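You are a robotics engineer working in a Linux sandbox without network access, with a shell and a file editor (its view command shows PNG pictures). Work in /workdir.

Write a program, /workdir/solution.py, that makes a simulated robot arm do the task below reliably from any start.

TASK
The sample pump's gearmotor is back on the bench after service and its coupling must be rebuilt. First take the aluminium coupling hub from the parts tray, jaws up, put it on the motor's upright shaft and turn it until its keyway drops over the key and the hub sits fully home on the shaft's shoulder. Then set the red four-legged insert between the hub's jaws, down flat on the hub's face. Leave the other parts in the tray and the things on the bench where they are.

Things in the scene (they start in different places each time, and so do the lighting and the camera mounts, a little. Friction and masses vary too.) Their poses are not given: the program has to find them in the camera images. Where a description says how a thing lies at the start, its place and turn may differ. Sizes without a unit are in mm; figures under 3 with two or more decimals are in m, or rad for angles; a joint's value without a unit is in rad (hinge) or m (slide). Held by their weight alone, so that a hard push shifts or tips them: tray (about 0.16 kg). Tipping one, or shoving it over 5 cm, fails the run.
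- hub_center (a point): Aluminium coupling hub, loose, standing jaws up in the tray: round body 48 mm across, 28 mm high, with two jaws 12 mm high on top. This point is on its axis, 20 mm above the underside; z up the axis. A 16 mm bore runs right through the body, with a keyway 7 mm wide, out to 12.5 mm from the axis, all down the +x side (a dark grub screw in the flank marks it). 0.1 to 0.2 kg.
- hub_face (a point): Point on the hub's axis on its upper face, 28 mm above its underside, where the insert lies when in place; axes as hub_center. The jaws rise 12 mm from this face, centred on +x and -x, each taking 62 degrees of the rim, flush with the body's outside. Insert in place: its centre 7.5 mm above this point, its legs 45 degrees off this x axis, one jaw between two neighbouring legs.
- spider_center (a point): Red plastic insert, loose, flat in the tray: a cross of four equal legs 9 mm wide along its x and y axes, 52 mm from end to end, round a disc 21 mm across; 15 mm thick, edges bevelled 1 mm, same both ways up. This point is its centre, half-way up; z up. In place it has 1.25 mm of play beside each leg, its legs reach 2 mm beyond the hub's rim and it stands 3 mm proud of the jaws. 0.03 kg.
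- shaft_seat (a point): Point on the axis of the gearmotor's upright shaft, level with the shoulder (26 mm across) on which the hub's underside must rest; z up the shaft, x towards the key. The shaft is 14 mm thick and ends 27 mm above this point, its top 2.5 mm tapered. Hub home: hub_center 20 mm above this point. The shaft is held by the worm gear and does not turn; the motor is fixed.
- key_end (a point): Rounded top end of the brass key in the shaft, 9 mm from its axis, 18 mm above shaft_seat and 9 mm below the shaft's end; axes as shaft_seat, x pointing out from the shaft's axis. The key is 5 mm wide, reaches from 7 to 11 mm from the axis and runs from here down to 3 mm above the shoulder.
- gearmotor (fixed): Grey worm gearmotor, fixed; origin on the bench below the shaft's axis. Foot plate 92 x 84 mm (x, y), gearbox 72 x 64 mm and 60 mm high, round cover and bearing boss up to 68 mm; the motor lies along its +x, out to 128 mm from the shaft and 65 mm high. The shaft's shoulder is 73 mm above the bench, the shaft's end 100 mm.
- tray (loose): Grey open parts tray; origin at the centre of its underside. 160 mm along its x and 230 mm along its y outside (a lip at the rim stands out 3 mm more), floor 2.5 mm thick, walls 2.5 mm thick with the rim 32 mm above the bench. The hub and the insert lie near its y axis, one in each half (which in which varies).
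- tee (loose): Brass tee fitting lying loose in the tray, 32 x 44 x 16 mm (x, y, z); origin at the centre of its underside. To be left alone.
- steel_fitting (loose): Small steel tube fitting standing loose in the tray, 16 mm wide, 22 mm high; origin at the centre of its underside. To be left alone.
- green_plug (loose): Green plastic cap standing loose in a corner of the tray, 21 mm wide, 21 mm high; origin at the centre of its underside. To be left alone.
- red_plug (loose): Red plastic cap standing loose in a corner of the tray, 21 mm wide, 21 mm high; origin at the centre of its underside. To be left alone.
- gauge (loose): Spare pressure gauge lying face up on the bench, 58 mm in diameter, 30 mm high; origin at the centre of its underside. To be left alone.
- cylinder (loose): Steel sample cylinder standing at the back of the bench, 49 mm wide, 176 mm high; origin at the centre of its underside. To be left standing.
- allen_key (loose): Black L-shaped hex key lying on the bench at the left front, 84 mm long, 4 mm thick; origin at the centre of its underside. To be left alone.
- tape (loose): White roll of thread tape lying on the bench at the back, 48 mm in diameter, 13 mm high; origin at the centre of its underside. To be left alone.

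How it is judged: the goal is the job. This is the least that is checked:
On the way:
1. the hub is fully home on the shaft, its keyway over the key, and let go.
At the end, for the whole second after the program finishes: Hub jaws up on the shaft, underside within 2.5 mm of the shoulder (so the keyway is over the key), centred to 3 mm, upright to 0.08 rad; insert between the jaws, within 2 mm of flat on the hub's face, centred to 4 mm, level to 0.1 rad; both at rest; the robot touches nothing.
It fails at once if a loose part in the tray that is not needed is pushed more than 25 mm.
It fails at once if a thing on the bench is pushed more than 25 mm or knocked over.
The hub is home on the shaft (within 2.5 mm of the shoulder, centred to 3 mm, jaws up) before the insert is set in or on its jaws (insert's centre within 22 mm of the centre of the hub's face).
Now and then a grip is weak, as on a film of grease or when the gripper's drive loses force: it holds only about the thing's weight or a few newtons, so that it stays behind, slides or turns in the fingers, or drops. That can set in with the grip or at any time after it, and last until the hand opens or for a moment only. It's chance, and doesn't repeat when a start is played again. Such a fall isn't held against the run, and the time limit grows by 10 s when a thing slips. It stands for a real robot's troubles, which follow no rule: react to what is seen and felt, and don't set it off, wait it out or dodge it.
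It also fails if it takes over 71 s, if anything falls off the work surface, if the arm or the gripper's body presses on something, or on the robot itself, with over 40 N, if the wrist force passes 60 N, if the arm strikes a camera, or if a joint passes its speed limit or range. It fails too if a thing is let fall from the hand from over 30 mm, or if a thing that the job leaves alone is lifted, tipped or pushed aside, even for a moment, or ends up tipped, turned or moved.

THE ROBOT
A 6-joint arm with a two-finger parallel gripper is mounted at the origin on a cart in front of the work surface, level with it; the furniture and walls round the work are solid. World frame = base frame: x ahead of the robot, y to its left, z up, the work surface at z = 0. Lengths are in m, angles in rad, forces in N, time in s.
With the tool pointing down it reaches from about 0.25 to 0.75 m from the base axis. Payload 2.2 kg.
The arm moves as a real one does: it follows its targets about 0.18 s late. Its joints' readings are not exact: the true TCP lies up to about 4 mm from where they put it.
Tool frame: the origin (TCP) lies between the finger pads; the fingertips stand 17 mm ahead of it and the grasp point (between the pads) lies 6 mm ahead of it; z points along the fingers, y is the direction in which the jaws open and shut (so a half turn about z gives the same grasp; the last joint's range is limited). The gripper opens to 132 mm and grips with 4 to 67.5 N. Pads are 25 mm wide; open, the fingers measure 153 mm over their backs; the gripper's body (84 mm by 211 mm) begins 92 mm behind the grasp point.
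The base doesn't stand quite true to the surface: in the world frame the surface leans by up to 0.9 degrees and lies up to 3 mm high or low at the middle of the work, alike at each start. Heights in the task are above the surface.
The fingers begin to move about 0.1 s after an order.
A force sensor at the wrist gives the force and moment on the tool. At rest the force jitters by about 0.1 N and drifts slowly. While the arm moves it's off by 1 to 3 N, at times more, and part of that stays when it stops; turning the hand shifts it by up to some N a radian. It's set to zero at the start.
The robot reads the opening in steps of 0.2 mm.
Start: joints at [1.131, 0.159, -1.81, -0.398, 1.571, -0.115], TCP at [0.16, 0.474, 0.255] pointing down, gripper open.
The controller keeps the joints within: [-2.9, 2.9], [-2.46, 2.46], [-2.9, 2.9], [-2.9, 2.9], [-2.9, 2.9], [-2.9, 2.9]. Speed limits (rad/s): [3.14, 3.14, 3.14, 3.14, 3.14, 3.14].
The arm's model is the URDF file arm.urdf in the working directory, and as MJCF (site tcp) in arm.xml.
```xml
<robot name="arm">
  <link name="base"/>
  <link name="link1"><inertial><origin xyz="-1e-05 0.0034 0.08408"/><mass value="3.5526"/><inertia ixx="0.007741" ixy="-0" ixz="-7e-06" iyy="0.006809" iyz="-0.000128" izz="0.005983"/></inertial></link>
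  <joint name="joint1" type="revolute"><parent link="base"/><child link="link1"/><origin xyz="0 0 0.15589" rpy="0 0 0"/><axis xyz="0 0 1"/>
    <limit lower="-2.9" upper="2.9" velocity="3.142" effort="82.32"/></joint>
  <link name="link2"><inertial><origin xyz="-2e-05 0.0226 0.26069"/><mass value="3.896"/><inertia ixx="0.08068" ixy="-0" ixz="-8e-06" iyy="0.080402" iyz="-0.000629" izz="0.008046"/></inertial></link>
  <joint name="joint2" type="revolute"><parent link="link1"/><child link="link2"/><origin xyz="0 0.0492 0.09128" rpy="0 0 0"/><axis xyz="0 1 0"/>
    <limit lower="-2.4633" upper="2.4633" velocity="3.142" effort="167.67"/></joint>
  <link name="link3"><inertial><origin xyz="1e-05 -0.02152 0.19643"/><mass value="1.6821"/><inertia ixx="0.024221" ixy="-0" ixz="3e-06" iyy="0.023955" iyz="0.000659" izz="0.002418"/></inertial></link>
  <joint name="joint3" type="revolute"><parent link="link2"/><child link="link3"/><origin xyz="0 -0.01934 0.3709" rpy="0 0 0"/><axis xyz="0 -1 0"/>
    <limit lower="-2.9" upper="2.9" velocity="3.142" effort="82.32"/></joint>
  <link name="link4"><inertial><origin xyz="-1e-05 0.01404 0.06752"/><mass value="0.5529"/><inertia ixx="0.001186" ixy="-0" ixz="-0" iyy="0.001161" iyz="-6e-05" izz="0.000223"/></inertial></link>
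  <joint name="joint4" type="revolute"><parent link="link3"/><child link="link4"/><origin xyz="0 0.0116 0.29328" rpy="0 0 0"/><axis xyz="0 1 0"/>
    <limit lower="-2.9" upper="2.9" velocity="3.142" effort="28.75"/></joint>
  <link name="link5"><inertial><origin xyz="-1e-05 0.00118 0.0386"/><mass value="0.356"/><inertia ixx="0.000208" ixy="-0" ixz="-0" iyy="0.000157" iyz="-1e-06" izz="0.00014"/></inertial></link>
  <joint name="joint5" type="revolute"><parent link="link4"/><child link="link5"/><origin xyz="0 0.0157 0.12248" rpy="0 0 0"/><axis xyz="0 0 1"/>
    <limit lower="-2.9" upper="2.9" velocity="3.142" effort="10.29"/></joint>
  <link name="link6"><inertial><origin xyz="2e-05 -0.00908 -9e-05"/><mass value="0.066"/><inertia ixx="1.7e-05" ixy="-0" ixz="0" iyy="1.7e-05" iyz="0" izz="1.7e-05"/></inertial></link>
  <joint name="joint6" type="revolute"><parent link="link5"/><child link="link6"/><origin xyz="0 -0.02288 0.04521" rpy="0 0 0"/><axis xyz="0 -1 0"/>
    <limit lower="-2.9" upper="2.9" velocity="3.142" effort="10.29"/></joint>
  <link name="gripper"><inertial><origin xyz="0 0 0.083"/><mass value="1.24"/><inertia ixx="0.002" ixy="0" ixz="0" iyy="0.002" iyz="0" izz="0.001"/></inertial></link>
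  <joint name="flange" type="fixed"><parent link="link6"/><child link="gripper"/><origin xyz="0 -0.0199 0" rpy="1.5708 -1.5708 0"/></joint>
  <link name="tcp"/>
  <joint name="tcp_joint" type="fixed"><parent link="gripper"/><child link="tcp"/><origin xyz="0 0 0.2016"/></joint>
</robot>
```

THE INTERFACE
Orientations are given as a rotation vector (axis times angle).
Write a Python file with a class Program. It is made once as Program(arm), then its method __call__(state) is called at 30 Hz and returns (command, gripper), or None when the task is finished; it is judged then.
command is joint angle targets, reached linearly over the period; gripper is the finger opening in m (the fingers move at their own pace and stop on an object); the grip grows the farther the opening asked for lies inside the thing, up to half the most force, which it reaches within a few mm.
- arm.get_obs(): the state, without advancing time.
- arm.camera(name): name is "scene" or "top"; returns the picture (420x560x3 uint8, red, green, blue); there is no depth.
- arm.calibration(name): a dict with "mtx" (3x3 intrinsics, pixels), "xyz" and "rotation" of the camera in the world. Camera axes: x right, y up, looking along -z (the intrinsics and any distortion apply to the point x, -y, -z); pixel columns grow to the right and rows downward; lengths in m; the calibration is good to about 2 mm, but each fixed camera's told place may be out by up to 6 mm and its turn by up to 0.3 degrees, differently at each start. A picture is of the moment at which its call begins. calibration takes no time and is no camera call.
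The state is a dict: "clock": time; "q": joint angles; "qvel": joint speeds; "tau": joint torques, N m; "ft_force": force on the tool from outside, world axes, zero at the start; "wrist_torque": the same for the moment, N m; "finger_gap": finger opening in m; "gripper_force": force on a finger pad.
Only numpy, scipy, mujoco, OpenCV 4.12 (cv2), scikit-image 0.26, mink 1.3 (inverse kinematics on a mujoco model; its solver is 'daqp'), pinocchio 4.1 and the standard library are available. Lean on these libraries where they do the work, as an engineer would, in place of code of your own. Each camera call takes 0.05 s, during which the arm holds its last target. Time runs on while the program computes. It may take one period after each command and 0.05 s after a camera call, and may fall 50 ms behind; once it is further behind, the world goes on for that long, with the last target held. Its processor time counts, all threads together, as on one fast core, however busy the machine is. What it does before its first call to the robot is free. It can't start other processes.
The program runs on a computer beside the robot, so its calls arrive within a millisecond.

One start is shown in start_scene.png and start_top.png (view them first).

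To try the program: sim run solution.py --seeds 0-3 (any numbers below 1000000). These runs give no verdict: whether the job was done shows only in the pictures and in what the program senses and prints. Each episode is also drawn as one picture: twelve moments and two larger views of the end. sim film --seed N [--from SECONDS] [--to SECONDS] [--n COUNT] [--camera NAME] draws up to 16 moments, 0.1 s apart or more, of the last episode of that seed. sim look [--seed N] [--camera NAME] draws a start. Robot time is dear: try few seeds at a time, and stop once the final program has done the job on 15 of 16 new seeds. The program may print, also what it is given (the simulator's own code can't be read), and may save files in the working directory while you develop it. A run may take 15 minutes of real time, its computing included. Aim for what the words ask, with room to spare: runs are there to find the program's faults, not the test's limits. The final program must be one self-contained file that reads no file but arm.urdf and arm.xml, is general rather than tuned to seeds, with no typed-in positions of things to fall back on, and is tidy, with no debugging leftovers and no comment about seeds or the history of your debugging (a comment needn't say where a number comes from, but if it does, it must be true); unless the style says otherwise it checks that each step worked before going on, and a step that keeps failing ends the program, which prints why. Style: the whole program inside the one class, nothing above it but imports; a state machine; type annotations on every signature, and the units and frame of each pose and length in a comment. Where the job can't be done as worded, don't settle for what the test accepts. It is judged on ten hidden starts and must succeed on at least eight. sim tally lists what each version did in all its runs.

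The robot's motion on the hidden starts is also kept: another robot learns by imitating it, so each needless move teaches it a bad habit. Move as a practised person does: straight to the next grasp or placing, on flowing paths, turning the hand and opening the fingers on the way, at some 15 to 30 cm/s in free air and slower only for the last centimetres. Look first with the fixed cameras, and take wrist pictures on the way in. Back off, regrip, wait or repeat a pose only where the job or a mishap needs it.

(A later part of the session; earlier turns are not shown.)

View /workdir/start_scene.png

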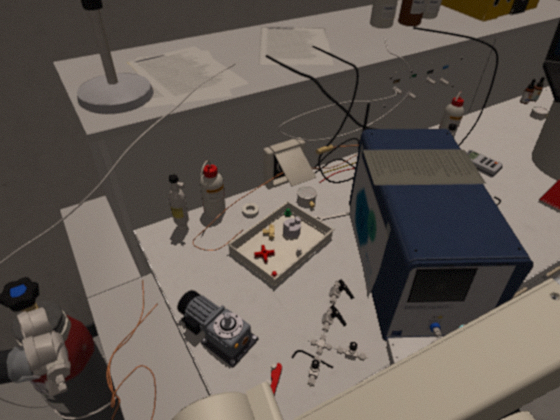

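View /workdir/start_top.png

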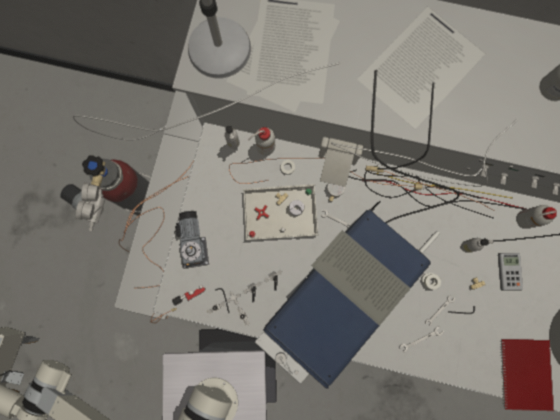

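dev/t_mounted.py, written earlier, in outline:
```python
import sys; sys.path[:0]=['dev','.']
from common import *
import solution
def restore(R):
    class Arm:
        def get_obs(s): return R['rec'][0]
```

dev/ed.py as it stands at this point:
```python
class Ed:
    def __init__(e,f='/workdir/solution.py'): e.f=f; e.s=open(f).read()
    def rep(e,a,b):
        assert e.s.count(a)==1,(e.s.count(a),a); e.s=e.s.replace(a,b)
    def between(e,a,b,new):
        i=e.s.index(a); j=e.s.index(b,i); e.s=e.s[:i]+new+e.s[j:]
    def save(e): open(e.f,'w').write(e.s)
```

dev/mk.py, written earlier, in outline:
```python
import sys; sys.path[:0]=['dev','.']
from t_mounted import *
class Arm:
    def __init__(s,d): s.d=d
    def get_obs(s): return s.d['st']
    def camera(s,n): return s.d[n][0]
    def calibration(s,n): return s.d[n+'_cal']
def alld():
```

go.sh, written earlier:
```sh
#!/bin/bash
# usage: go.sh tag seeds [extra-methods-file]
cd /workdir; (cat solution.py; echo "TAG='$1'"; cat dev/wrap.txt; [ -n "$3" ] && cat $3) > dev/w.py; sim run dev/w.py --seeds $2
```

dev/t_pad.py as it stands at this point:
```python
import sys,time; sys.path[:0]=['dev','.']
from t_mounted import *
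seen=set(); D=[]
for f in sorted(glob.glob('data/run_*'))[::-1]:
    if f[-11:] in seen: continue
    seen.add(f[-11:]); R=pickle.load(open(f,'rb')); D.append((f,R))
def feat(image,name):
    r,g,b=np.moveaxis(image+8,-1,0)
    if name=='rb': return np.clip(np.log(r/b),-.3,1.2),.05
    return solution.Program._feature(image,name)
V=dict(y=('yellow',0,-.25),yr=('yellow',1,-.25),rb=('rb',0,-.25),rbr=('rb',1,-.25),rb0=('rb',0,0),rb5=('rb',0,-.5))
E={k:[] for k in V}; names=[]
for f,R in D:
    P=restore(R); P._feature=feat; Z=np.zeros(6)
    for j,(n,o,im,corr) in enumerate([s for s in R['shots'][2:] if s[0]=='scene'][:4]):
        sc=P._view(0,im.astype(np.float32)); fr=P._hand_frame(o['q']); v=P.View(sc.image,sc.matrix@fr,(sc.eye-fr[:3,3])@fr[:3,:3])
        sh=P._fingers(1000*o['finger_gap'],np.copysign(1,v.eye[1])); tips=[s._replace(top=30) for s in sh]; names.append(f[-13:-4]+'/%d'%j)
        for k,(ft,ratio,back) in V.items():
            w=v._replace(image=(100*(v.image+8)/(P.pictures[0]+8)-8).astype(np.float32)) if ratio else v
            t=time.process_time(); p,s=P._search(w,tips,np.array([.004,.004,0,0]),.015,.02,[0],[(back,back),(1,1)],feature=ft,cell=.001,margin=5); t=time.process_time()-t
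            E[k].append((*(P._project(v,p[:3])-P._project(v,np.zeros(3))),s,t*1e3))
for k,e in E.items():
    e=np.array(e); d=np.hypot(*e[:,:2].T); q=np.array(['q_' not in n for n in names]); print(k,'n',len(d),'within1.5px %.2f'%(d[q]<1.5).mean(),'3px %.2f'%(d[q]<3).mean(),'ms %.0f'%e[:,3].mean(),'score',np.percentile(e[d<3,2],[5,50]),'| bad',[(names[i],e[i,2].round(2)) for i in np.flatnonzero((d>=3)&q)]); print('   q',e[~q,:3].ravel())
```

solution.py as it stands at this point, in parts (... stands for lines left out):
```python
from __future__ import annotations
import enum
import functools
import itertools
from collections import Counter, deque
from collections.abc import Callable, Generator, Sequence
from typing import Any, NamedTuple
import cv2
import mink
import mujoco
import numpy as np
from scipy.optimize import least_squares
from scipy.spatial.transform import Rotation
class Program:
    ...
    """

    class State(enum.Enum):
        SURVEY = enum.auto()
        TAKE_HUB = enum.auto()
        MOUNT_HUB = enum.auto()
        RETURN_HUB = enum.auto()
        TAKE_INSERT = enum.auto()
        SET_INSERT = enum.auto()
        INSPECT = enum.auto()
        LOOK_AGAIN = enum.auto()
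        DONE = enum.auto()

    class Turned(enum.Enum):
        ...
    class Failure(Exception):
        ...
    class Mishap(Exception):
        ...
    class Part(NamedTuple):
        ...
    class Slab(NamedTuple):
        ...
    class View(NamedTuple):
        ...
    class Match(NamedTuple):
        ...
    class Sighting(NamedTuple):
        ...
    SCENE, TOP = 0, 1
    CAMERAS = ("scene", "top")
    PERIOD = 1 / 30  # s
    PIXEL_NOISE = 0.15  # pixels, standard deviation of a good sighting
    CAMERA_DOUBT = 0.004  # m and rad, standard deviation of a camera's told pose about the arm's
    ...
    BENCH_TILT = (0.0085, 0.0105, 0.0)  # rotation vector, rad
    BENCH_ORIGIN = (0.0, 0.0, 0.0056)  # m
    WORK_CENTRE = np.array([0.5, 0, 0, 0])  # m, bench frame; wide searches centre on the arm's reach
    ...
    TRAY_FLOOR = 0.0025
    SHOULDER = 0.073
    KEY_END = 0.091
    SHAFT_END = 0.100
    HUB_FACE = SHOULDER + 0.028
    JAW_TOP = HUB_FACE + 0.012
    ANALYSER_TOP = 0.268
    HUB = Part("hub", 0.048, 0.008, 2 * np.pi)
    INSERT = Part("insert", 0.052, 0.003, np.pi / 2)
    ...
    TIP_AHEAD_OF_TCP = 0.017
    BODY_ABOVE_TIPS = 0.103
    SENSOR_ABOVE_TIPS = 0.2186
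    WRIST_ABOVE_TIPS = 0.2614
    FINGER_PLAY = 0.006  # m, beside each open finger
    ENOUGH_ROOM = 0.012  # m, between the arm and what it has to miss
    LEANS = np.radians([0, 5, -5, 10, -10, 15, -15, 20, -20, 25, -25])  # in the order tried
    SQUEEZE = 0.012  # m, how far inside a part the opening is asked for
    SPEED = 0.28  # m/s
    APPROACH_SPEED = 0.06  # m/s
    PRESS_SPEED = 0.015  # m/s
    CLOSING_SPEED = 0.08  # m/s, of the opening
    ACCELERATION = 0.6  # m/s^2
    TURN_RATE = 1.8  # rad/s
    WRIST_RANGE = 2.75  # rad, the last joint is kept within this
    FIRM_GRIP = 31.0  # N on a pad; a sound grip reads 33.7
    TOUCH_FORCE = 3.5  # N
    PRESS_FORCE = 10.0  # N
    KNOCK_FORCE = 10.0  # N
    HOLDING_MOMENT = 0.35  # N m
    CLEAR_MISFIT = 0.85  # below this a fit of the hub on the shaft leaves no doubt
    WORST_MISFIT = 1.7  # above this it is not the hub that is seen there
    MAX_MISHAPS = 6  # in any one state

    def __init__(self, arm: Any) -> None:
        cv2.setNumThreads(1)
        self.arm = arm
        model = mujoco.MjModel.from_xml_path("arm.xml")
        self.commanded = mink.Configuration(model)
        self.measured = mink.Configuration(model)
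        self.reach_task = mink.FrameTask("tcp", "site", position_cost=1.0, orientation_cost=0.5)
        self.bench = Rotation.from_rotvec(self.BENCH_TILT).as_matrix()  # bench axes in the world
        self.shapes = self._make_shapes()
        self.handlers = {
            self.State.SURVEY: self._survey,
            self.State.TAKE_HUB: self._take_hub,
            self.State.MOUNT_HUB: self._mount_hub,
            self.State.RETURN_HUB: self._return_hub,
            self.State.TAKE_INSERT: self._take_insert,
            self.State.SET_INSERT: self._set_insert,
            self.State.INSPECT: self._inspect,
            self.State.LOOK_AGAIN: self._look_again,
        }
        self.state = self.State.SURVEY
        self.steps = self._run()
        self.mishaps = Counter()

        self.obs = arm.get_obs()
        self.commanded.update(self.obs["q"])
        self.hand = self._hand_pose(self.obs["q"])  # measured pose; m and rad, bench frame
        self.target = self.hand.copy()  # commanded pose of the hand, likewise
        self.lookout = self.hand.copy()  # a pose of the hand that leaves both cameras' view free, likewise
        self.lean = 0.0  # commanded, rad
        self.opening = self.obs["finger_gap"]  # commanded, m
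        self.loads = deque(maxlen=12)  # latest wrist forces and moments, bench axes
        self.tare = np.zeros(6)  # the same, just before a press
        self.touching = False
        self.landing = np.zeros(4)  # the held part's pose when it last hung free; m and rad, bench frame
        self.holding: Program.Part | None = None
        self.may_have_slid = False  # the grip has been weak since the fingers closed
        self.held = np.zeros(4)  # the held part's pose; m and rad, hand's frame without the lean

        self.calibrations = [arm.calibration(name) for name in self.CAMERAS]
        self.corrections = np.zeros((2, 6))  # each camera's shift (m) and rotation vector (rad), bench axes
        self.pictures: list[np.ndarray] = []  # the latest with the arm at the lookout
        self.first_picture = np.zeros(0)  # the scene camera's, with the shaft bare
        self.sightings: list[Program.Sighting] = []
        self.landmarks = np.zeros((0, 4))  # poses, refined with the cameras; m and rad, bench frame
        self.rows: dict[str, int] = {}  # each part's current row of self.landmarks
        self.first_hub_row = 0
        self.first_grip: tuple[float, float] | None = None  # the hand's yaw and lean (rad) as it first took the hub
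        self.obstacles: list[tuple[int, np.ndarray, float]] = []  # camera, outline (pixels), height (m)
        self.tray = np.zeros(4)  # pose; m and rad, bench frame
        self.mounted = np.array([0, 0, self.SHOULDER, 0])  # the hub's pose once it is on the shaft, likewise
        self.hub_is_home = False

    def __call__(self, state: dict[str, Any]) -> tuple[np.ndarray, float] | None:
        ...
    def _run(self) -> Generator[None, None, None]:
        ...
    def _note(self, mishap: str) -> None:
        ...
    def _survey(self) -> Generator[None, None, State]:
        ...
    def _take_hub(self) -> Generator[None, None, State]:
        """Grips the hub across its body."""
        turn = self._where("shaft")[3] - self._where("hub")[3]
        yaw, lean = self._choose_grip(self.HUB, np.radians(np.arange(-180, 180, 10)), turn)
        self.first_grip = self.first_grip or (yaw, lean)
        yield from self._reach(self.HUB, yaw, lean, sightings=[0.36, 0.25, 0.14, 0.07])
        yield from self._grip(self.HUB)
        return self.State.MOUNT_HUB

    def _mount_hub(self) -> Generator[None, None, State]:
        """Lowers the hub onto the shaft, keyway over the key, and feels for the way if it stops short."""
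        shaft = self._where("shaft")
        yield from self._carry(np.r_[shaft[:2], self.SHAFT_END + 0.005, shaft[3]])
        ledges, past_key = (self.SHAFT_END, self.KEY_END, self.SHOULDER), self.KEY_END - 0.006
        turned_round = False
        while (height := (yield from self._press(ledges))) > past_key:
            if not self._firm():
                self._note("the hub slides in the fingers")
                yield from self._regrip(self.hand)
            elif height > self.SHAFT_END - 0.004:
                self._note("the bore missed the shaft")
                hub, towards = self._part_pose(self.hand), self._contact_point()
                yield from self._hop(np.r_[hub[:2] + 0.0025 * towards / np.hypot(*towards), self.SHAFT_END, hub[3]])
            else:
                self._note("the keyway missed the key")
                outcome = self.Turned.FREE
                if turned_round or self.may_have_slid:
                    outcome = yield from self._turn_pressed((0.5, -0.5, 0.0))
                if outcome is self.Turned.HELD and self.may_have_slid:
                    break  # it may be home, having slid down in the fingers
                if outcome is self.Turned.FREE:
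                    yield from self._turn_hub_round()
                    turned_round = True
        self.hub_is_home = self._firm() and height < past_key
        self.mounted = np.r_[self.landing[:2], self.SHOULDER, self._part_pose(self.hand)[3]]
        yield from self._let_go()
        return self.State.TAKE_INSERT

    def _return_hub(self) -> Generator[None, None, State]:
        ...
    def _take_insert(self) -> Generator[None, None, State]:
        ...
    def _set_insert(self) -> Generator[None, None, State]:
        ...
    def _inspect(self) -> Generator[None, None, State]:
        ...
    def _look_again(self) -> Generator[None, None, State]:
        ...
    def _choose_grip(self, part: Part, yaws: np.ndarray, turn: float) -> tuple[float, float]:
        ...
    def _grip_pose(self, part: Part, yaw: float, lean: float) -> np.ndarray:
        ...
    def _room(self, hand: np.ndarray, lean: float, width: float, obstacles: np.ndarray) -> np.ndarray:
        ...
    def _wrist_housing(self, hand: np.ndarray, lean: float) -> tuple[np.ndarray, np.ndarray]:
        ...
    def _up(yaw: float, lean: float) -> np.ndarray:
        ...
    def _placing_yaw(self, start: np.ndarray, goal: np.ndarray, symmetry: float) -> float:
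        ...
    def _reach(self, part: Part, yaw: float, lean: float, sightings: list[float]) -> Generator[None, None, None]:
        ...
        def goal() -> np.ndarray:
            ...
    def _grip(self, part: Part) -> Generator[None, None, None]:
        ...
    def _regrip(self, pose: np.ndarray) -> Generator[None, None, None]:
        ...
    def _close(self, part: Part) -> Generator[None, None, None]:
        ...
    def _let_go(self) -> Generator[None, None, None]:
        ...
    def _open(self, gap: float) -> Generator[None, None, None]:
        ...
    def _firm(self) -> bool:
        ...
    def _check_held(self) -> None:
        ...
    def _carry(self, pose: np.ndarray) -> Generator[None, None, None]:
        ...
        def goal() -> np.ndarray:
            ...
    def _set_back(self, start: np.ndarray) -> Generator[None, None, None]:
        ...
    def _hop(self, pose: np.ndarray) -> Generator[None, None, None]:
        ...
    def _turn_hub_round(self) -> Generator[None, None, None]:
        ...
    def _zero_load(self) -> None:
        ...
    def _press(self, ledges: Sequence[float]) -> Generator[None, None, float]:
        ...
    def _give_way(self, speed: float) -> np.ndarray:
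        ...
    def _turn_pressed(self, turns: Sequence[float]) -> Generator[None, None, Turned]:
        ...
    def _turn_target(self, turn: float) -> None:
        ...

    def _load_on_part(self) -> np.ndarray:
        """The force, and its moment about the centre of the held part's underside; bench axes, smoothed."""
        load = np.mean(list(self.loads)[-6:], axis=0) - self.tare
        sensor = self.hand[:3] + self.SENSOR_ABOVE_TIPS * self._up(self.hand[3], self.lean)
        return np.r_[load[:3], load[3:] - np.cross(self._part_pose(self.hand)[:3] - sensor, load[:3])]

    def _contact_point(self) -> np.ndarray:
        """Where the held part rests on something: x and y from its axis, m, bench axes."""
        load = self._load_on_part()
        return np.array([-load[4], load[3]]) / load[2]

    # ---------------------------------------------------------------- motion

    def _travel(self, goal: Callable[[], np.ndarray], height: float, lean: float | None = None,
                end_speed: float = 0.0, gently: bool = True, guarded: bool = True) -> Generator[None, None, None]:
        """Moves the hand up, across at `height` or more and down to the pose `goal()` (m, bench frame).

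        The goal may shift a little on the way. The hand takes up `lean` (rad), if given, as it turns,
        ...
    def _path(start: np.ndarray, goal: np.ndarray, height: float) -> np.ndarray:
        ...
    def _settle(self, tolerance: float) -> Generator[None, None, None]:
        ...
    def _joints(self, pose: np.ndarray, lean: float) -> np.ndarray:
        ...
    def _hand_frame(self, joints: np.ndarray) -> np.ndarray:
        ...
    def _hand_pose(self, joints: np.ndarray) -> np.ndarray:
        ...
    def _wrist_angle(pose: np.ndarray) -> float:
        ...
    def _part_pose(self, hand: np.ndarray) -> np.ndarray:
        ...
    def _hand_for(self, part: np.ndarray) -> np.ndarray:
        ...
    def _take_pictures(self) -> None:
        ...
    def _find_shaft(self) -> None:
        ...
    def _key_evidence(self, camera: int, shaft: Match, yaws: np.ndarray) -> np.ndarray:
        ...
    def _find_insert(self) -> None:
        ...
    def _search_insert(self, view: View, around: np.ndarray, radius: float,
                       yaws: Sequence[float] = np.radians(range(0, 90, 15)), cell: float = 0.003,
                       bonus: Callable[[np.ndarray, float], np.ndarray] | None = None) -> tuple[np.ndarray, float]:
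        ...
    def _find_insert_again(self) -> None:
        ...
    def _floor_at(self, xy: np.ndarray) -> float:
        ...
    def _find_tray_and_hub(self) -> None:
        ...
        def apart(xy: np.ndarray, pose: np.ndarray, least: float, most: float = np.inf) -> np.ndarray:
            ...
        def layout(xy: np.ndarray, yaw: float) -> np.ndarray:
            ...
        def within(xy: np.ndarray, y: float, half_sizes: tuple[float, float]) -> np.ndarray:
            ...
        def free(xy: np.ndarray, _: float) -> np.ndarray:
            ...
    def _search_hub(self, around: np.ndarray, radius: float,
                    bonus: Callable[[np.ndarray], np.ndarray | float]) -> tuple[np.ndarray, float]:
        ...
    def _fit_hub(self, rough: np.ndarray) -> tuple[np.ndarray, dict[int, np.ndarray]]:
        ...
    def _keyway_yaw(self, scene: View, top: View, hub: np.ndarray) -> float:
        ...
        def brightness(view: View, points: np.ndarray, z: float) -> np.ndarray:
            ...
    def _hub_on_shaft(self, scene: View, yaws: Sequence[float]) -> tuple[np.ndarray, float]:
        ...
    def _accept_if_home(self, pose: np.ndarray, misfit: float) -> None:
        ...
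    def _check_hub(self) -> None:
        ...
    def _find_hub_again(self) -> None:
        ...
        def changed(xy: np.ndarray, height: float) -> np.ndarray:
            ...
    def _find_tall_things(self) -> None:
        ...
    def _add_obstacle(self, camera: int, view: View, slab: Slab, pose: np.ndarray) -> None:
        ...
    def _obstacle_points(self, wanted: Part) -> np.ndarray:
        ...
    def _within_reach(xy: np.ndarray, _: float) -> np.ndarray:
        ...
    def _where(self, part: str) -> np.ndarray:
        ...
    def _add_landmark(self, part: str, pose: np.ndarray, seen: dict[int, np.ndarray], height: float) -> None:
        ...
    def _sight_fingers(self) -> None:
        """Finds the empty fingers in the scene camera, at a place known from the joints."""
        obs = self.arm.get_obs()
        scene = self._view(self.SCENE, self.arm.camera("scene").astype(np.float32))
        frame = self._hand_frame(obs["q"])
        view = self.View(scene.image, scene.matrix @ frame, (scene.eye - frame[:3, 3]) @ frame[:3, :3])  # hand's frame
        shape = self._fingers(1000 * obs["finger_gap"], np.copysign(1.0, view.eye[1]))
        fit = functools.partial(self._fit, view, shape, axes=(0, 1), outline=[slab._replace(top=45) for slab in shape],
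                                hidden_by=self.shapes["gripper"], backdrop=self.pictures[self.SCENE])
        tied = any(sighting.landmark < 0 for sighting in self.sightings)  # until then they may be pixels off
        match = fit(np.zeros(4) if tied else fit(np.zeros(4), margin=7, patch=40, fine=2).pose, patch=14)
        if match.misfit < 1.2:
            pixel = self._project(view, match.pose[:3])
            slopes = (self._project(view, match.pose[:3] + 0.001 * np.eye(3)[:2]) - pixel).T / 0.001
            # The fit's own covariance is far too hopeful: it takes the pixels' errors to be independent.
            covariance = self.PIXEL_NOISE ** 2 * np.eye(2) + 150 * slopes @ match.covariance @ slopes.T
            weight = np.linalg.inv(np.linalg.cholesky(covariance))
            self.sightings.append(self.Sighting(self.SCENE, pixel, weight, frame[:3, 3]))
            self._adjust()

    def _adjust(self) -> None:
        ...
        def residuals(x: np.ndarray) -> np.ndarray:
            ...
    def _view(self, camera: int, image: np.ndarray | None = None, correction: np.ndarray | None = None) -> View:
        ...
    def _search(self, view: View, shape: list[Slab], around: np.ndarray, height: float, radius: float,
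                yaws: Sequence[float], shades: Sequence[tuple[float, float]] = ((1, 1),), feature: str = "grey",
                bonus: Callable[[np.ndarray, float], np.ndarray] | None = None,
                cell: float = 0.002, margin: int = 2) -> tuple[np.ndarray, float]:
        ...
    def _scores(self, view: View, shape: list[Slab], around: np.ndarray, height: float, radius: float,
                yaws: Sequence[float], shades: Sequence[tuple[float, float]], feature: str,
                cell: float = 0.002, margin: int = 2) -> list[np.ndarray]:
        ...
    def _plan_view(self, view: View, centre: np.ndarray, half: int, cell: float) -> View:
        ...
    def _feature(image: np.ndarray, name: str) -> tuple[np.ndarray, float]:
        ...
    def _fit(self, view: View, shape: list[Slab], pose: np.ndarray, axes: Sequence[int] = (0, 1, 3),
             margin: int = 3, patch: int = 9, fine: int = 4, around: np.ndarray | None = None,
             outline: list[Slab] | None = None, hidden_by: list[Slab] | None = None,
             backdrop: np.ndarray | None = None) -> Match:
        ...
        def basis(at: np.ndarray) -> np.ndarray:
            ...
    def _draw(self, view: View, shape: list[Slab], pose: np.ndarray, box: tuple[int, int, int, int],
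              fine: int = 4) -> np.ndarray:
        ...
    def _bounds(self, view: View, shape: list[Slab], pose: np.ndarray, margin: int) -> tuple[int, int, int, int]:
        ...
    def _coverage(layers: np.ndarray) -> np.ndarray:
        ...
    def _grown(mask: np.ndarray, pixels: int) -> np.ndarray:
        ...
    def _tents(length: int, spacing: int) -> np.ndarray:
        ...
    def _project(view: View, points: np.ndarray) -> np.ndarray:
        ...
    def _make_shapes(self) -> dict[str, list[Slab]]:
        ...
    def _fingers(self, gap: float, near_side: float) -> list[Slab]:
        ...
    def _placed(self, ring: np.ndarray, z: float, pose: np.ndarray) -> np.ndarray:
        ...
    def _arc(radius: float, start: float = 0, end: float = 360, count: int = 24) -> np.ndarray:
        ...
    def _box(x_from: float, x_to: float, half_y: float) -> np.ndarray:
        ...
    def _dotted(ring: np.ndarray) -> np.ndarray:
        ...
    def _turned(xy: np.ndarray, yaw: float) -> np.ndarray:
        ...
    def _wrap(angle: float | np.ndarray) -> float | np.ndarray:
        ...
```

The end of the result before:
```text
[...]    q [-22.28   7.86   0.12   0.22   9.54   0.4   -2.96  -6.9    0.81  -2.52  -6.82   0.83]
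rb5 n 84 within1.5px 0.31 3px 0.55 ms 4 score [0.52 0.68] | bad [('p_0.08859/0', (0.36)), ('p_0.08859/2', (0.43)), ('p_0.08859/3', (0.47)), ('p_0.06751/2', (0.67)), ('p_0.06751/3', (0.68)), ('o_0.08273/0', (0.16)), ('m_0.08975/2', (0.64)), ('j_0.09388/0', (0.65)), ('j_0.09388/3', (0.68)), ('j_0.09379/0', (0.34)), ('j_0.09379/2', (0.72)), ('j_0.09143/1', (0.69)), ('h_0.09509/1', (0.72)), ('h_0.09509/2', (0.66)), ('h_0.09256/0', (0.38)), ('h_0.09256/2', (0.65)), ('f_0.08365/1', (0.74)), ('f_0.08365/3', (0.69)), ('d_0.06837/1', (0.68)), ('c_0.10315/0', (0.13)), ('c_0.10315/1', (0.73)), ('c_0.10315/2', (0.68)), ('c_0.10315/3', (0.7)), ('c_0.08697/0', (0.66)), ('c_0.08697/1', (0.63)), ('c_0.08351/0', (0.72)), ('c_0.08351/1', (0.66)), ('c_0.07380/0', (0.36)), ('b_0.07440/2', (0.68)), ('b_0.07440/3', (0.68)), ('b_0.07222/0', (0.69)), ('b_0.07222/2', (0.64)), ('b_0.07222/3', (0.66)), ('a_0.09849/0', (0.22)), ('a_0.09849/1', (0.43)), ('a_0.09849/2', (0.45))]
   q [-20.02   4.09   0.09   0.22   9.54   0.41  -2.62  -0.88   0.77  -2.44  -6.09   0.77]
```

```bash
cd /workdir && python - <<'EOF'
s=open('dev/t_pad.py').read()
i=s.index("V=dict("); j=s.index("\n",i)
s=s[:i]+"V=dict(y=('yellow',0,-.25),rb=('rb',0,-.25),rb5=('rb',0,-.5),yo=('yellow',1,-.25),rbo=('rb',1,-.25),rbo5=('rb',1,-.5))"+s[j:]
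s=s.replace("w=v._replace(image=(100*(v.image+8)/(P.pictures[0]+8)-8).astype(np.float32)) if ratio else v","w=v; tips=sh+([P.Slab(120,140,[P._box(-60,-24,20)],2)] if ratio and v.eye[0]<0 else [])")
s=s.replace("[(back,back),(1,1)],feature","[(back,back),(1,1),(back,back)][:1+max(x.material for x in tips)],feature").replace(".015,.02,[0]",".028,.016,[0]")
s=s.replace("[(names[i],e[i,2].round(2)) for","[(names[i],*e[i,:3].round(1)) for")
open('dev/t_pad.py','w').write(s)
EOF
OMP_NUM_THREADS=1 python dev/t_pad.py | sed 's/np.float64//g; s/[()]//g'
```

```text
y n 84 within1.5px 0.54 3px 0.69 ms 7 score [0.7  0.82] | bad ['p_0.08859/0', -10.4, 12.8, 0.1, 'p_0.08859/1', 6.6, 8.1, 0.4, 'p_0.08859/2', 1.9, 6.6, 0.4, 'p_0.08859/3', 3.0, 6.3, 0.5, 'p_0.06751/1', -0.0, 3.5, 0.7, 'o_0.08273/0', -17.0, 2.8, 0.1, 'm_0.08975/1', -1.0, 5.4, 0.7, 'j_0.09379/0', 1.6, 5.7, 0.2, 'i_0.09152/0', 1.6, 8.6, 0.5, 'i_0.09152/1', 0.3, 4.7, 0.5, 'i_0.09152/2', -0.2, 3.7, 0.7, 'i_0.09152/3', -0.1, 4.2, 0.7, 'h_0.09509/0', 1.3, 4.3, 0.4, 'h_0.09256/0', 0.4, 5.9, 0.3, 'f_0.08365/0', 0.2, 3.8, 0.7, 'd_0.10335/1', -0.2, 7.6, 0.6, 'd_0.06837/0', 0.9, 5.1, 0.4, 'd_0.06837/3', 0.1, -3.2, 0.8, 'c_0.10315/0', -17.6, -0.6, 0.1, 'c_0.07380/0', 0.2, 10.0, 0.3, 'b_0.07440/1', -0.2, 3.4, 0.7, 'a_0.09849/0', -10.0, 13.3, -0.1, 'a_0.09849/1', -10.0, 6.2, 0.4, 'a_0.09849/2', 2.4, 6.8, 0.5, 'a_0.09849/3', 0.1, 6.4, 0.5]
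   q [-18.53   6.53   0.08  -1.75   2.75   0.37  -2.57  -0.48   0.83  -2.37  -0.89   0.82]
rb n 84 within1.5px 0.46 3px 0.69 ms 7 score [0.69 0.83] | bad ['p_0.08859/0', -10.4, 12.8, 0.1, 'p_0.08859/1', 1.3, 8.4, 0.3, 'p_0.08859/2', 2.8, 6.6, 0.4, 'p_0.08859/3', 0.9, 6.3, 0.4, 'p_0.06751/1', 0.3, 3.9, 0.7, 'o_0.08273/0', -17.0, 2.8, 0.1, 'm_0.08975/1', -1.0, 5.4, 0.7, 'j_0.09379/0', 1.2, 4.6, 0.3, 'i_0.09152/0', 1.6, 8.6, 0.6, 'i_0.09152/1', 0.1, 8.5, 0.6, 'i_0.09152/3', 0.0, 3.7, 0.7, 'h_0.09509/0', 1.3, 4.3, 0.4, 'h_0.09256/0', 0.4, 5.9, 0.3, 'f_0.08365/0', -0.0, 3.4, 0.7, 'd_0.10335/0', 0.2, 3.2, 0.7, 'd_0.10335/1', -0.1, 3.1, 0.6, 'd_0.06837/0', 0.6, 4.0, 0.5, 'c_0.10315/0', -17.6, -0.6, 0.1, 'c_0.07380/0', 0.8, 10.0, 0.3, 'b_0.07440/1', 0.1, 3.8, 0.7, 'b_0.07222/1', -0.3, 5.0, 0.7, 'a_0.09849/0', -10.0, 13.3, -0.2, 'a_0.09849/1', -9.5, 5.7, 0.4, 'a_0.09849/2', 2.0, 6.8, 0.4, 'a_0.09849/3', 0.1, 6.4, 0.4]
   q [-18.53   6.53   0.06  -1.75   2.75   0.38  -2.57  -0.48   0.84  -2.33  -0.52   0.83]
rb5 n 84 within1.5px 0.46 3px 0.71 ms 7 score [0.67 0.81] | bad ['p_0.08859/0', -10.4, 12.8, 0.1, 'p_0.08859/1', 1.3, 8.4, 0.4, 'p_0.08859/2', 2.4, 6.3, 0.5, 'p_0.08859/3', 0.9, 6.3, 0.5, 'p_0.06751/1', 0.3, 3.9, 0.7, 'o_0.08273/0', -16.5, 2.3, 0.1, 'm_0.08975/1', -0.9, 4.8, 0.7, 'j_0.09379/0', 1.2, 4.6, 0.3, 'i_0.09152/0', 2.2, 8.8, 0.5, 'i_0.09152/1', -0.1, 5.1, 0.5, 'i_0.09152/3', 0.0, 3.7, 0.7, 'h_0.09256/0', 0.1, 5.5, 0.3, 'f_0.08365/0', -0.0, 3.4, 0.6, 'd_0.10335/0', 0.2, 3.2, 0.7, 'd_0.10335/1', -0.1, 3.1, 0.6, 'd_0.06837/0', 0.6, 4.0, 0.5, 'c_0.10315/0', -17.6, -0.6, 0.1, 'c_0.07380/0', 0.8, 10.0, 0.3, 'b_0.07222/1', -0.3, 5.0, 0.7, 'a_0.09849/0', -10.0, 13.3, -0.2, 'a_0.09849/1', 0.4, 4.7, 0.3, 'a_0.09849/2', 2.0, 6.5, 0.5, 'a_0.09849/3', 0.1, 6.4, 0.5]
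   q [-18.53   6.53   0.04  -2.01   2.3    0.38  -2.51  -0.08   0.83  -2.33  -0.52   0.82]
yo n 84 within1.5px 0.56 3px 0.79 ms 30 score [0.58 0.81] | bad ['p_0.08859/0', -10.4, 12.8, 0.3, 'p_0.08859/1', 2.4, 8.4, 0.4, 'p_0.08859/2', 2.0, 6.0, 0.5, 'p_0.08859/3', 3.0, 6.3, 0.4, 'p_0.06751/0', -0.5, -5.3, 0.6, 'm_0.08975/0', -1.7, -5.0, 0.7, 'i_0.09152/0', 1.4, -6.1, 0.3, 'd_0.06837/3', 0.1, -3.2, 0.7, 'c_0.08697/0', -1.6, -4.3, 0.9, 'c_0.08351/0', -1.3, -4.7, 0.8, 'c_0.07380/0', 0.2, 10.0, 0.4, 'b_0.07440/0', -0.6, -5.9, 0.7, 'b_0.07222/0', -0.8, -3.2, 0.7, 'a_0.09849/0', -10.0, 13.3, -0.1, 'a_0.09849/1', -8.2, 9.6, 0.4, 'a_0.09849/2', 2.4, 6.8, 0.5, 'a_0.09849/3', -0.3, 6.4, 0.4]
   q [-6.03  4.11  0.36 -2.55  1.41  0.65 -2.57 -0.48  0.82 -2.41 -1.26  0.77]
rbo n 84 within1.5px 0.53 3px 0.80 ms 29 score [0.59 0.8 ] | bad ['p_0.08859/0', -10.4, 12.8, 0.2, 'p_0.08859/1', -6.6, 9.0, 0.4, 'p_0.08859/2', 2.4, 5.6, 0.4, 'p_0.08859/3', 1.0, 5.6, 0.4, 'p_0.06751/0', -0.5, -5.3, 0.6, 'm_0.08975/0', -1.8, -5.7, 0.7, 'i_0.09152/0', 1.4, -6.1, 0.3, 'c_0.08697/0', -1.6, -4.3, 0.9, 'c_0.08351/0', -1.5, -5.3, 0.8, 'c_0.07380/0', 0.2, 10.0, 0.4, 'b_0.07440/0', -1.0, -6.1, 0.7, 'b_0.07222/0', -1.0, -3.9, 0.7, 'a_0.09849/0', -10.0, 13.3, -0.2, 'a_0.09849/1', -10.0, 5.8, 0.4, 'a_0.09849/2', 2.4, 6.8, 0.5, 'a_0.09849/3', 0.1, 6.4, 0.4]
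   q [-6.03  4.11  0.35 -2.55  1.41  0.65 -2.57 -0.48  0.83 -2.41 -1.26  0.79]
rbo5 n 84 within1.5px 0.47 3px 0.76 ms 29 score [0.54 0.77] | bad ['p_0.08859/0', -10.4, 12.8, 0.3, 'p_0.08859/1', -6.6, 9.0, 0.4, 'p_0.08859/2', 2.0, 5.3, 0.5, 'p_0.08859/3', 1.0, 5.0, 0.4, 'p_0.06751/0', -0.7, -5.9, 0.5, 'm_0.08975/0', -1.8, -5.7, 0.6, 'j_0.09379/1', -1.1, -3.2, 0.7, 'i_0.09152/0', 1.9, -5.9, 0.3, 'i_0.09152/1', -0.6, -3.6, 0.6, 'd_0.06837/3', 0.1, -3.2, 0.6, 'c_0.08697/0', -1.6, -4.3, 0.8, 'c_0.08351/0', -1.5, -5.3, 0.8, 'c_0.07380/0', 0.2, 10.0, 0.4, 'b_0.07440/0', -0.6, -5.9, 0.6, 'b_0.07222/0', -1.2, -4.5, 0.7, 'a_0.09849/0', -10.0, 13.3, -0.2, 'a_0.09849/1', -9.5, 5.7, 0.4, 'a_0.09849/2', 2.4, 6.8, 0.5, 'a_0.09849/3', 0.1, 6.1, 0.4]
   q [-6.03  4.11  0.37 -2.55  1.41  0.59 -2.51 -0.08  0.79 -2.37 -0.89  0.75]
```

```bash
cd /workdir && cat > dev/t_cal3.py <<'EOF'
import sys,time,functools; sys.path[:0]=['dev','.']
from t_mounted import *
np.set_printoptions(precision=1)
V={'now':(0,0,1.2),'pad':(1,0,1.2),'pad k.5':(1,.5,1.2),'pad k.7':(1,.7,1.2),'pad k.85':(1,.85,1.2),'k.7':(0,.7,1.2)}
out={k:[] for k in V}; res={k:[] for k in V}; seen=set(); nm=[]
for f in sorted(glob.glob('data/run_[abcdghijmpq]*'))[::-1]:
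    if f[-11:] in seen or 'run_i' in f or 'm_0.08273' in f: continue
    R=pickle.load(open(f,'rb')); rec=R['rec']
    class Arm:
        def get_obs(s): return rec[0]
        def calibration(s,n): return R['cal'][n=='top']
        def camera(s,n): return R['shots'][n=='top'][2]
    st=lambda t:[l for l in rec if l['clock']<=t+1e-6 or l is rec[0]][-1]['state']
    sh=[s for s in R['shots'][2:] if s[0]=='scene']; chk=[s for s in sh if st(s[1]['clock'])=='TAKE_INSERT'][:1]
    if not chk and 'run_q' not in f: continue
    seen.add(f[-11:]); P=solution.Program(Arm()); next(P._survey()); c0,l0,s0=P.corrections.copy(),P.landmarks.copy(),list(P.sightings)
    M=[l for l in rec if l['state']=='MOUNT_HUB']; g=M[0]['hand']
    if chk: home=[l for l in M if .0745<l['part'][2]<.08 and l['gripper_force']>20 and np.hypot(*(l['hand']-R['mounted'])[:2])<.01][-1]['hand']; nm.append(f[-13:-4])
    for k,(pad,kk,gate) in V.items():
        P.corrections,P.landmarks,P.sightings=c0.copy(),l0.copy(),list(s0); log=[]
        for n,o,im,corr in [s for s in sh if st(s[1]['clock'])=='TAKE_HUB'][:4]:
            sc=P._view(0,im.astype(np.float32)); fr=P._hand_frame(o['q']); v=P.View(sc.image,sc.matrix@fr,(sc.eye-fr[:3,3])@fr[:3,:3])
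            s_=P._fingers(1000*o['finger_gap'],np.copysign(1,v.eye[1])); start,score=P._search(v,s_,np.zeros(4),.028,.014,[0],[(-.25,-.25),(1,1)],feature='yellow',cell=.001,margin=5)
            n_=np.median(P._plan_view(P._view(0),P.tray[:3],15,.005).image,axis=(0,1)); n_/=np.linalg.norm(n_); Tm=np.float32((np.eye(3)-kk*np.outer(n_,n_)))
            fit=functools.partial(P._fit,v._replace(image=v.image@Tm),s_,axes=(0,1),outline=[s._replace(top=45) for s in s_],hidden_by=P.shapes['gripper'],backdrop=P.pictures[0]@Tm)
            if not(pad and score>.75):
                start=np.zeros(4)
                if len(P.sightings)==len(s0): start=fit(start,margin=7,patch=40,fine=2).pose
            m=fit(start,patch=14)
            if m.misfit>gate+3*kk: continue
            px=P._project(v,m.pose[:3]); A=(P._project(v,m.pose[:3]+.001*np.eye(3)[:2])-px).T/.001; C=.15**2*np.eye(2)+150*A@m.covariance@A.T
            P.sightings.append(P.Sighting(0,px,np.linalg.inv(np.linalg.cholesky(C)),fr[:3,3])); P._adjust(); log.append(np.r_[px-P._project(P._view(0,correction=c0[0]),fr[:3,3]),m.misfit,np.sqrt(np.diag(C))])
        res[k]+=[P._project(P._view(0),s.point)-s.pixel for s in P.sightings[len(s0):]]
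        if not chk or '08859' in f or '09388' in f: print(f[-13:-4],'%8s'%k,*log,'shaft',(P._where('shaft')-R['lm'][0])[:2]*1e3)
        if not chk: continue
        e=P._turned(P._where('hub')[:2]-g[:2],-g[3]); felt=home[:2]+P._turned(np.r_[e[0],0],home[3])
        m=P._fit(P._view(0,chk[0][2].astype(np.float32)),P.shapes['hub'],np.r_[P._where('shaft')[:2],.073,R['mounted'][3]],backdrop=P.first_picture)
        out[k].append(np.r_[m.pose[:2]-felt,P._where('shaft')[:2]-felt]*1e3)
print(nm)
for k,v in out.items():
    v=np.array(v); print('%8s'%k,'hub',np.hypot(*v[:,:2].T),'rms %.2f'%np.sqrt((v[:,:2]**2).sum(1).mean()),'| shaft rms %.2f'%np.sqrt((v[:,2:]**2).sum(1).mean()),v.mean(0),'resid*10',10*np.sqrt((np.array(res[k])**2).mean(0)),len(res[k]))
EOF
OMP_NUM_THREADS=1 python dev/t_cal3.py
```

```text
q_0.10078      now [-1.3  0.1  0.7  0.5  0.7] [-0.1  0.4  0.9  0.5  1.1] [-1.2  0.6  1.   0.4  0.8] shaft [0. 0.]
q_0.10078      pad [-1.3  0.1  0.7  0.5  0.7] [-3.2  0.7  1.1  0.4  0.7] [-2.8  0.7  1.1  0.4  0.6] shaft [-3. -3.]
q_0.10078  pad k.5 [-1.1 -0.   0.8  0.5  0.6] [-3.1  1.   1.2  0.4  1. ] [-3.   0.5  1.2  0.3  0.7] shaft [-3.6 -2.7]
q_0.10078  pad k.7 [-0.9 -0.2  0.9  0.5  0.7] [-3.1  0.1  1.5  0.3  1.1] [-3.1  0.1  1.5  0.3  0.9] shaft [-5.1 -2. ]
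q_0.10078 pad k.85 [-0.7 -0.3  1.3  0.5  0.6] [-3.2 -0.1  2.   0.3  0.8] [-3.3  0.5  2.   0.3  0.9] shaft [-5.4 -2.2]
q_0.10078      k.7 [-0.9 -0.2  0.9  0.5  0.7] [0.  0.3 1.4 0.5 1.5] [-1.1  0.3  1.5  0.5  1.3] shaft [0.1 0.8]
p_0.08859      now [0.  0.7 0.1 1.7 2.2] [ 0.4 -0.4  0.1  0.3  0.3] [ 0.5 -0.8  0.2  0.3  0.5] shaft [0. 0.]
p_0.08859      pad [0.  0.7 0.1 1.7 2.2] [ 0.4 -0.4  0.1  0.3  0.3] [ 0.5 -0.8  0.2  0.3  0.5] shaft [0. 0.]
p_0.08859  pad k.5 [0.2 0.5 0.1 1.4 1.5] [ 0.5 -0.5  0.1  0.3  0.3] [ 0.5 -0.8  0.2  0.3  0.5] shaft [-0.1  0.2]
p_0.08859  pad k.7 [0.2 0.4 0.1 1.1 1.2] [ 0.5 -0.5  0.2  0.3  0.3] [ 0.5 -0.7  0.3  0.4  0.6] shaft [-0.   0.1]
p_0.08859 pad k.85 [0.2 0.4 0.3 0.9 1. ] [ 0.5 -0.5  0.4  0.3  0.4] [ 0.5 -0.8  0.5  0.4  0.9] shaft [ 0.1 -0.1]
p_0.08859      k.7 [0.2 0.4 0.1 1.1 1.2] [ 0.5 -0.5  0.2  0.3  0.3] [ 0.5 -0.7  0.3  0.4  0.6] shaft [-0.   0.1]
j_0.09388      now [0.2 0.  1.  0.2 0.2] [-1.4 -0.4  0.4  0.2  0.2] [-1.4 -0.8  0.3  0.3  0.2] [-1.6 -0.5  0.9  0.3  0.2] shaft [ 0.1 -0.1]
j_0.09388      pad [-1.7 -0.4  0.8  0.2  0.2] [-1.4 -0.5  0.5  0.2  0.2] [-1.5 -1.3  0.4  0.4  0.3] [-1.6 -0.6  0.9  0.3  0.2] shaft [-2.4  0.5]
j_0.09388  pad k.5 [-1.7 -0.4  0.9  0.2  0.2] [-1.4 -0.5  0.5  0.3  0.2] [-1.5 -1.2  0.5  0.4  0.3] [-1.6 -0.6  1.   0.3  0.2] shaft [-2.4  0.5]
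j_0.09388  pad k.7 [-1.7 -0.5  1.1  0.3  0.2] [-1.4 -0.6  0.6  0.3  0.2] [-1.4 -0.9  0.6  0.3  0.2] [-1.6 -0.6  1.2  0.3  0.2] shaft [-2.4  0.6]
j_0.09388 pad k.85 [-1.8 -0.5  1.5  0.3  0.3] [-1.5 -0.6  0.9  0.3  0.3] [-1.4 -1.   1.   0.4  0.3] [-1.6 -0.7  1.7  0.4  0.3] shaft [-2.5  0.7]
j_0.09388      k.7 [-0.  -0.1  1.2  0.3  0.3] [-1.3 -0.4  0.5  0.3  0.2] [-1.4 -0.8  0.5  0.3  0.2] [-1.6 -0.6  1.2  0.3  0.2] shaft [-0.6  0.4]
['p_0.08859', 'p_0.06751', 'm_0.08975', 'j_0.09388', 'j_0.09379', 'j_0.09143', 'h_0.09509', 'h_0.09256', 'h_0.09152', 'd_0.10335', 'd_0.06837', 'c_0.10315', 'c_0.08697', 'c_0.08351', 'c_0.07380', 'b_0.07440', 'b_0.07222']
     now hub [1.2 1.5 0.9 1.5 1.9 0.9 1.9 2.6 1.  0.3 0.9 1.  2.  1.6 1.7 2.1 0.9] rms 1.52 | shaft rms 1.22 [1.  0.3 0.3 0.5] resid*10 [3.9 3.9] 69
     pad hub [1.2 1.5 0.9 1.7 1.5 0.9 2.  2.5 1.  0.3 0.7 1.  1.9 1.7 1.8 2.2 0.7] rms 1.51 | shaft rms 1.31 [0.8 0.4 0.1 0.5] resid*10 [4.2 4. ] 69
 pad k.5 hub [1.2 1.4 0.6 1.7 1.6 1.  2.1 2.5 1.1 0.2 0.6 0.9 1.8 1.5 1.8 2.4 0.8] rms 1.52 | shaft rms 1.35 [0.8 0.4 0.  0.6] resid*10 [6.1 4.6] 70
 pad k.7 hub [1.2 1.3 0.9 1.8 1.5 1.1 2.3 2.4 1.  0.1 0.6 0.9 1.8 1.4 2.  2.1 0.8] rms 1.50 | shaft rms 1.40 [ 0.6  0.5 -0.1  0.7] resid*10 [4.4 4. ] 70
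pad k.85 hub [1.  1.2 0.8 2.  1.6 1.6 2.3 2.4 1.  0.3 0.8 0.8 1.8 1.2 2.2 1.9 0.7] rms 1.52 | shaft rms 1.45 [ 0.6  0.6 -0.1  0.7] resid*10 [4.  4.3] 70
     k.7 hub [1.2 1.4 0.9 1.  2.  1.1 2.2 2.6 1.  0.1 0.8 1.  1.9 1.3 2.1 1.7 0.8] rms 1.49 | shaft rms 1.34 [0.8 0.5 0.1 0.6] resid*10 [3.7 3.7] 70
```

```bash
cd /workdir && cat > /tmp/e.py <<'EOF'
import sys; sys.path.insert(0,'dev')
from ed import Ed
e=Ed()
e.between("        tied = any(sighting.landmark","            pixel = self._project(view, match.pose[:3])",'''        start, score = self._search(view, shape, np.zeros(4), 0.028, 0.014, [0], [(-0.25, -0.25), (1, 1)],
                                    feature="yellow", cell=0.001, margin=5)
        pads_seen = score > 0.75  # unlike the fingers' grey, the pads' orange can't be taken for a shadow
        if not pads_seen:
            start = fit(np.zeros(4), margin=7, patch=40, fine=2).pose
        match = fit(start, patch=14)
        if match.misfit < (1.5 if pads_seen else 0.6):
''')
e.rep("""        turn = self._where("shaft")[3] - self._where("hub")[3]
        yaw, lean = self._choose_grip(self.HUB, np.radians(np.arange(-180, 180, 10)), turn)
""","""        hub, yaws = self._where("hub"), np.radians(np.arange(-180, 180, 10))
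        x, y = self._view(self.SCENE).eye[:2] - hub[:2]
        open_to_view = np.abs(np.cos(yaws - np.arctan2(y, x))) > 0.4  # so that one finger doesn't hide the other
        yaw, lean = self._choose_grip(self.HUB, yaws[open_to_view], self._where("shaft")[3] - hub[3])
""")
e.rep("""                hub, towards = self._part_pose(self.hand), self._contact_point()
                yield from self._hop(np.r_[hub[:2] + 0.0025 * towards / np.hypot(*towards), self.SHAFT_END, hub[3]])
""","""                misses.append((self.landing[:2], self._contact_direction()))
                yield from self._hop(np.r_[self._next_aim(misses), self.SHAFT_END, self.landing[3]])
""")
e.rep("        turned_round = False\n","        misses, turned_round = [], False\n")
e.between("    def _contact_point(","    # ---------------------------------------------------------------- motion",'''    def _contact_direction(self) -> np.ndarray:
        """Roughly which way from its axis the held part rests on something; a unit vector, bench axes."""
        load = self._load_on_part()
        return np.array([-load[4], load[3]]) / np.hypot(*load[3:5])

    def _next_aim(self, misses: list[tuple[np.ndarray, np.ndarray]]) -> np.ndarray:
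        """The likeliest place of the shaft (x, y; m, bench frame) after `misses`, each a place and a contact direction.

        The shaft is near where it was seen, not within the bore's catch of a miss, and rather towards the contacts.
        """
        offsets = np.stack(np.meshgrid(*[np.linspace(-0.012, 0.012, 49)] * 2), axis=-1)
        places = self._where("shaft")[:2] + offsets
        odds = np.exp(-(offsets ** 2).sum(-1) / (2 * 0.004 ** 2))
        for place, direction in misses:
            distance = np.linalg.norm(places - place, axis=-1) + 1e-9
            odds *= np.where(distance < 0.0022, 0.02, 1.0) * np.exp(1.2 * (places - place) @ direction / distance)
        return places.reshape(-1, 2)[cv2.GaussianBlur(odds, (0, 0), 2.5).argmax()]

''')
e.rep("    MAX_MISHAPS = 6  #","    MAX_MISHAPS = 10  #")
e.save()
EOF
python /tmp/e.py; awk 'length>120{print FILENAME": "FNR": "length}' solution.py
OMP_NUM_THREADS=1 python - <<'EOF'
import sys; sys.path[:0]=['dev','.']
from mk import *
rng=np.random.default_rng(1); n=0
for i,d in enumerate(alld()):
    P=solution.Program(Arm(d)); next(P._survey()); W=P._where; a=P._choose_grip(P.HUB,np.radians(np.arange(-180,180,10)),W('shaft')[3]-W('hub')[3]); next(P._take_hub()); b=P.first_grip
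    if a!=b: print(i,*[(np.degrees(g).round(),(1e3*P._room(P._grip_pose(P.HUB,*g),g[1],.048,P._obstacle_points(P.HUB))).round()) for g in(a,b)])
# search in a toy model: catch radius 2.4 mm, landing scatter 0.7 mm, hint error 45 deg
s=W('shaft')[:2]
for r in (3,4,5,6,8):
    N=[]
    for k in range(150):
        a=rng.uniform(0,7); t=s+r*1e-3*np.array([np.cos(a),np.sin(a)]); aim=s; M=[]
        while len(M)<15:
            at=aim+rng.normal(0,7e-4,2)*(len(M)>0)
            if np.hypot(*(t-at))<.0024: break
            b=np.arctan2(*(t-at)[::-1])+rng.normal(0,.8); M.append((at,np.array([np.cos(b),np.sin(b)]))); aim=P._next_aim(M)
        N.append(len(M))
    print(r,np.mean(N).round(1),np.percentile(N,[90,99]))
EOF
cat > dev/f7.txt <<'EOF'
    def _contact_direction(s):
        c=super()._contact_direction(); print("  contact",c.round(2)); return c
    def _mount_hub(s):
        if s._where('shaft')[0]<.6:
            s.landmarks[0,:2]+=[-.003,.0045]; r=yield from super()._mount_hub(); s.landmarks[0,:2]-=[-.003,.0045]; return r
        return (yield from super()._mount_hub())
EOF
dev/go.sh r 203,19 dev/f7.txt
```

```text
seed 203: ran (19.17 s, 0.6 s of it while the program computed)
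  peaks (forces smoothed over 0.04 s; joint_speed as a share of its limit): {'wrist_N': 10.7, 'joint_speed': 0.55}
  printed:
    data/run_r_0.10078.pkl
      grip hub [-40.   0.] [ 0.488 -0.028  0.002]
      9.8 stall z=72.8 dxy=[-1.  -0.7] dyaw=0.2 load=[-2.48 -6.39  4.21  0.01  0.04 -0.01] e=-0.1
      grip insert [100.   0.] [ 0.515 -0.166  0.002]
      hub seen z=73 [0.5 1.1] yaw -0.9 misfit 0.33
      16.6 stall z=100.9 dxy=[ 0. -0.] dyaw=135.0 load=[-1.85 -0.17  6.18 -0.12  0.13 -0.01] e=0.1
      inspect [1.4 2.1] 0.93
    17.7 s: the hub is home and the insert lies in its jaws
seed 19: ran (19.62 s, 0.62 s of it while the program computed)
  peaks (forces smoothed over 0.04 s; joint_speed as a share of its limit): {'wrist_N': 7.57, 'joint_speed': 0.64}
  printed:
    data/run_r_0.09152.pkl
      grip hub [-10.   0.] [ 0.54  -0.081  0.002]
      10.1 stall z=70.9 dxy=[ 3.7 -0.2] dyaw=-0.0 load=[-1.36 -0.06  4.68 -0.08  0.09 -0.01] e=-0.1
      grip insert [-115.   -5.] [ 0.514 -0.207  0.002]
      hub seen z=73 [0.9 0.3] yaw 0.4 misfit 0.50
      17.1 stall z=101.0 dxy=[0. 0.] dyaw=-45.0 load=[-1.54 -0.62  5.82 -0.02  0.06 -0.01] e=-0.1
      inspect [0. 0.] 0.9
    18.2 s: the hub is home and the insert lies in its jaws
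seed 19 drawn, picture: /workdir/pics/film_108_19.png
seed 203 drawn, picture: /workdir/pics/film_108_203.png
2 run
Traceback (most recent call last):
  File "<stdin>", line 5, in <module>
  File "/workdir/solution.py", line 244, in _take_hub
    yield from self._reach(self.HUB, yaw, lean, sightings=[0.36, 0.25, 0.14, 0.07])
  File "/workdir/solution.py", line 433, in _reach
    for _ in self._travel(goal, max(self.JAW_TOP + 0.03, goal()[2] + 0.06), lean=lean):
             ~~~~~~~~~~~~^^^^^^^^^^^^^^^^^^^^^^^^^^^^^^^^^^^^^^^^^^^^^^^^^^^^^^^^^^^^^
  File "/workdir/solution.py", line 665, in _travel
    force, before = self.loads[-1][:3], self.loads[0][:3]
                    ~~~~~~~~~~^^^^
IndexError: deque index out of range
```

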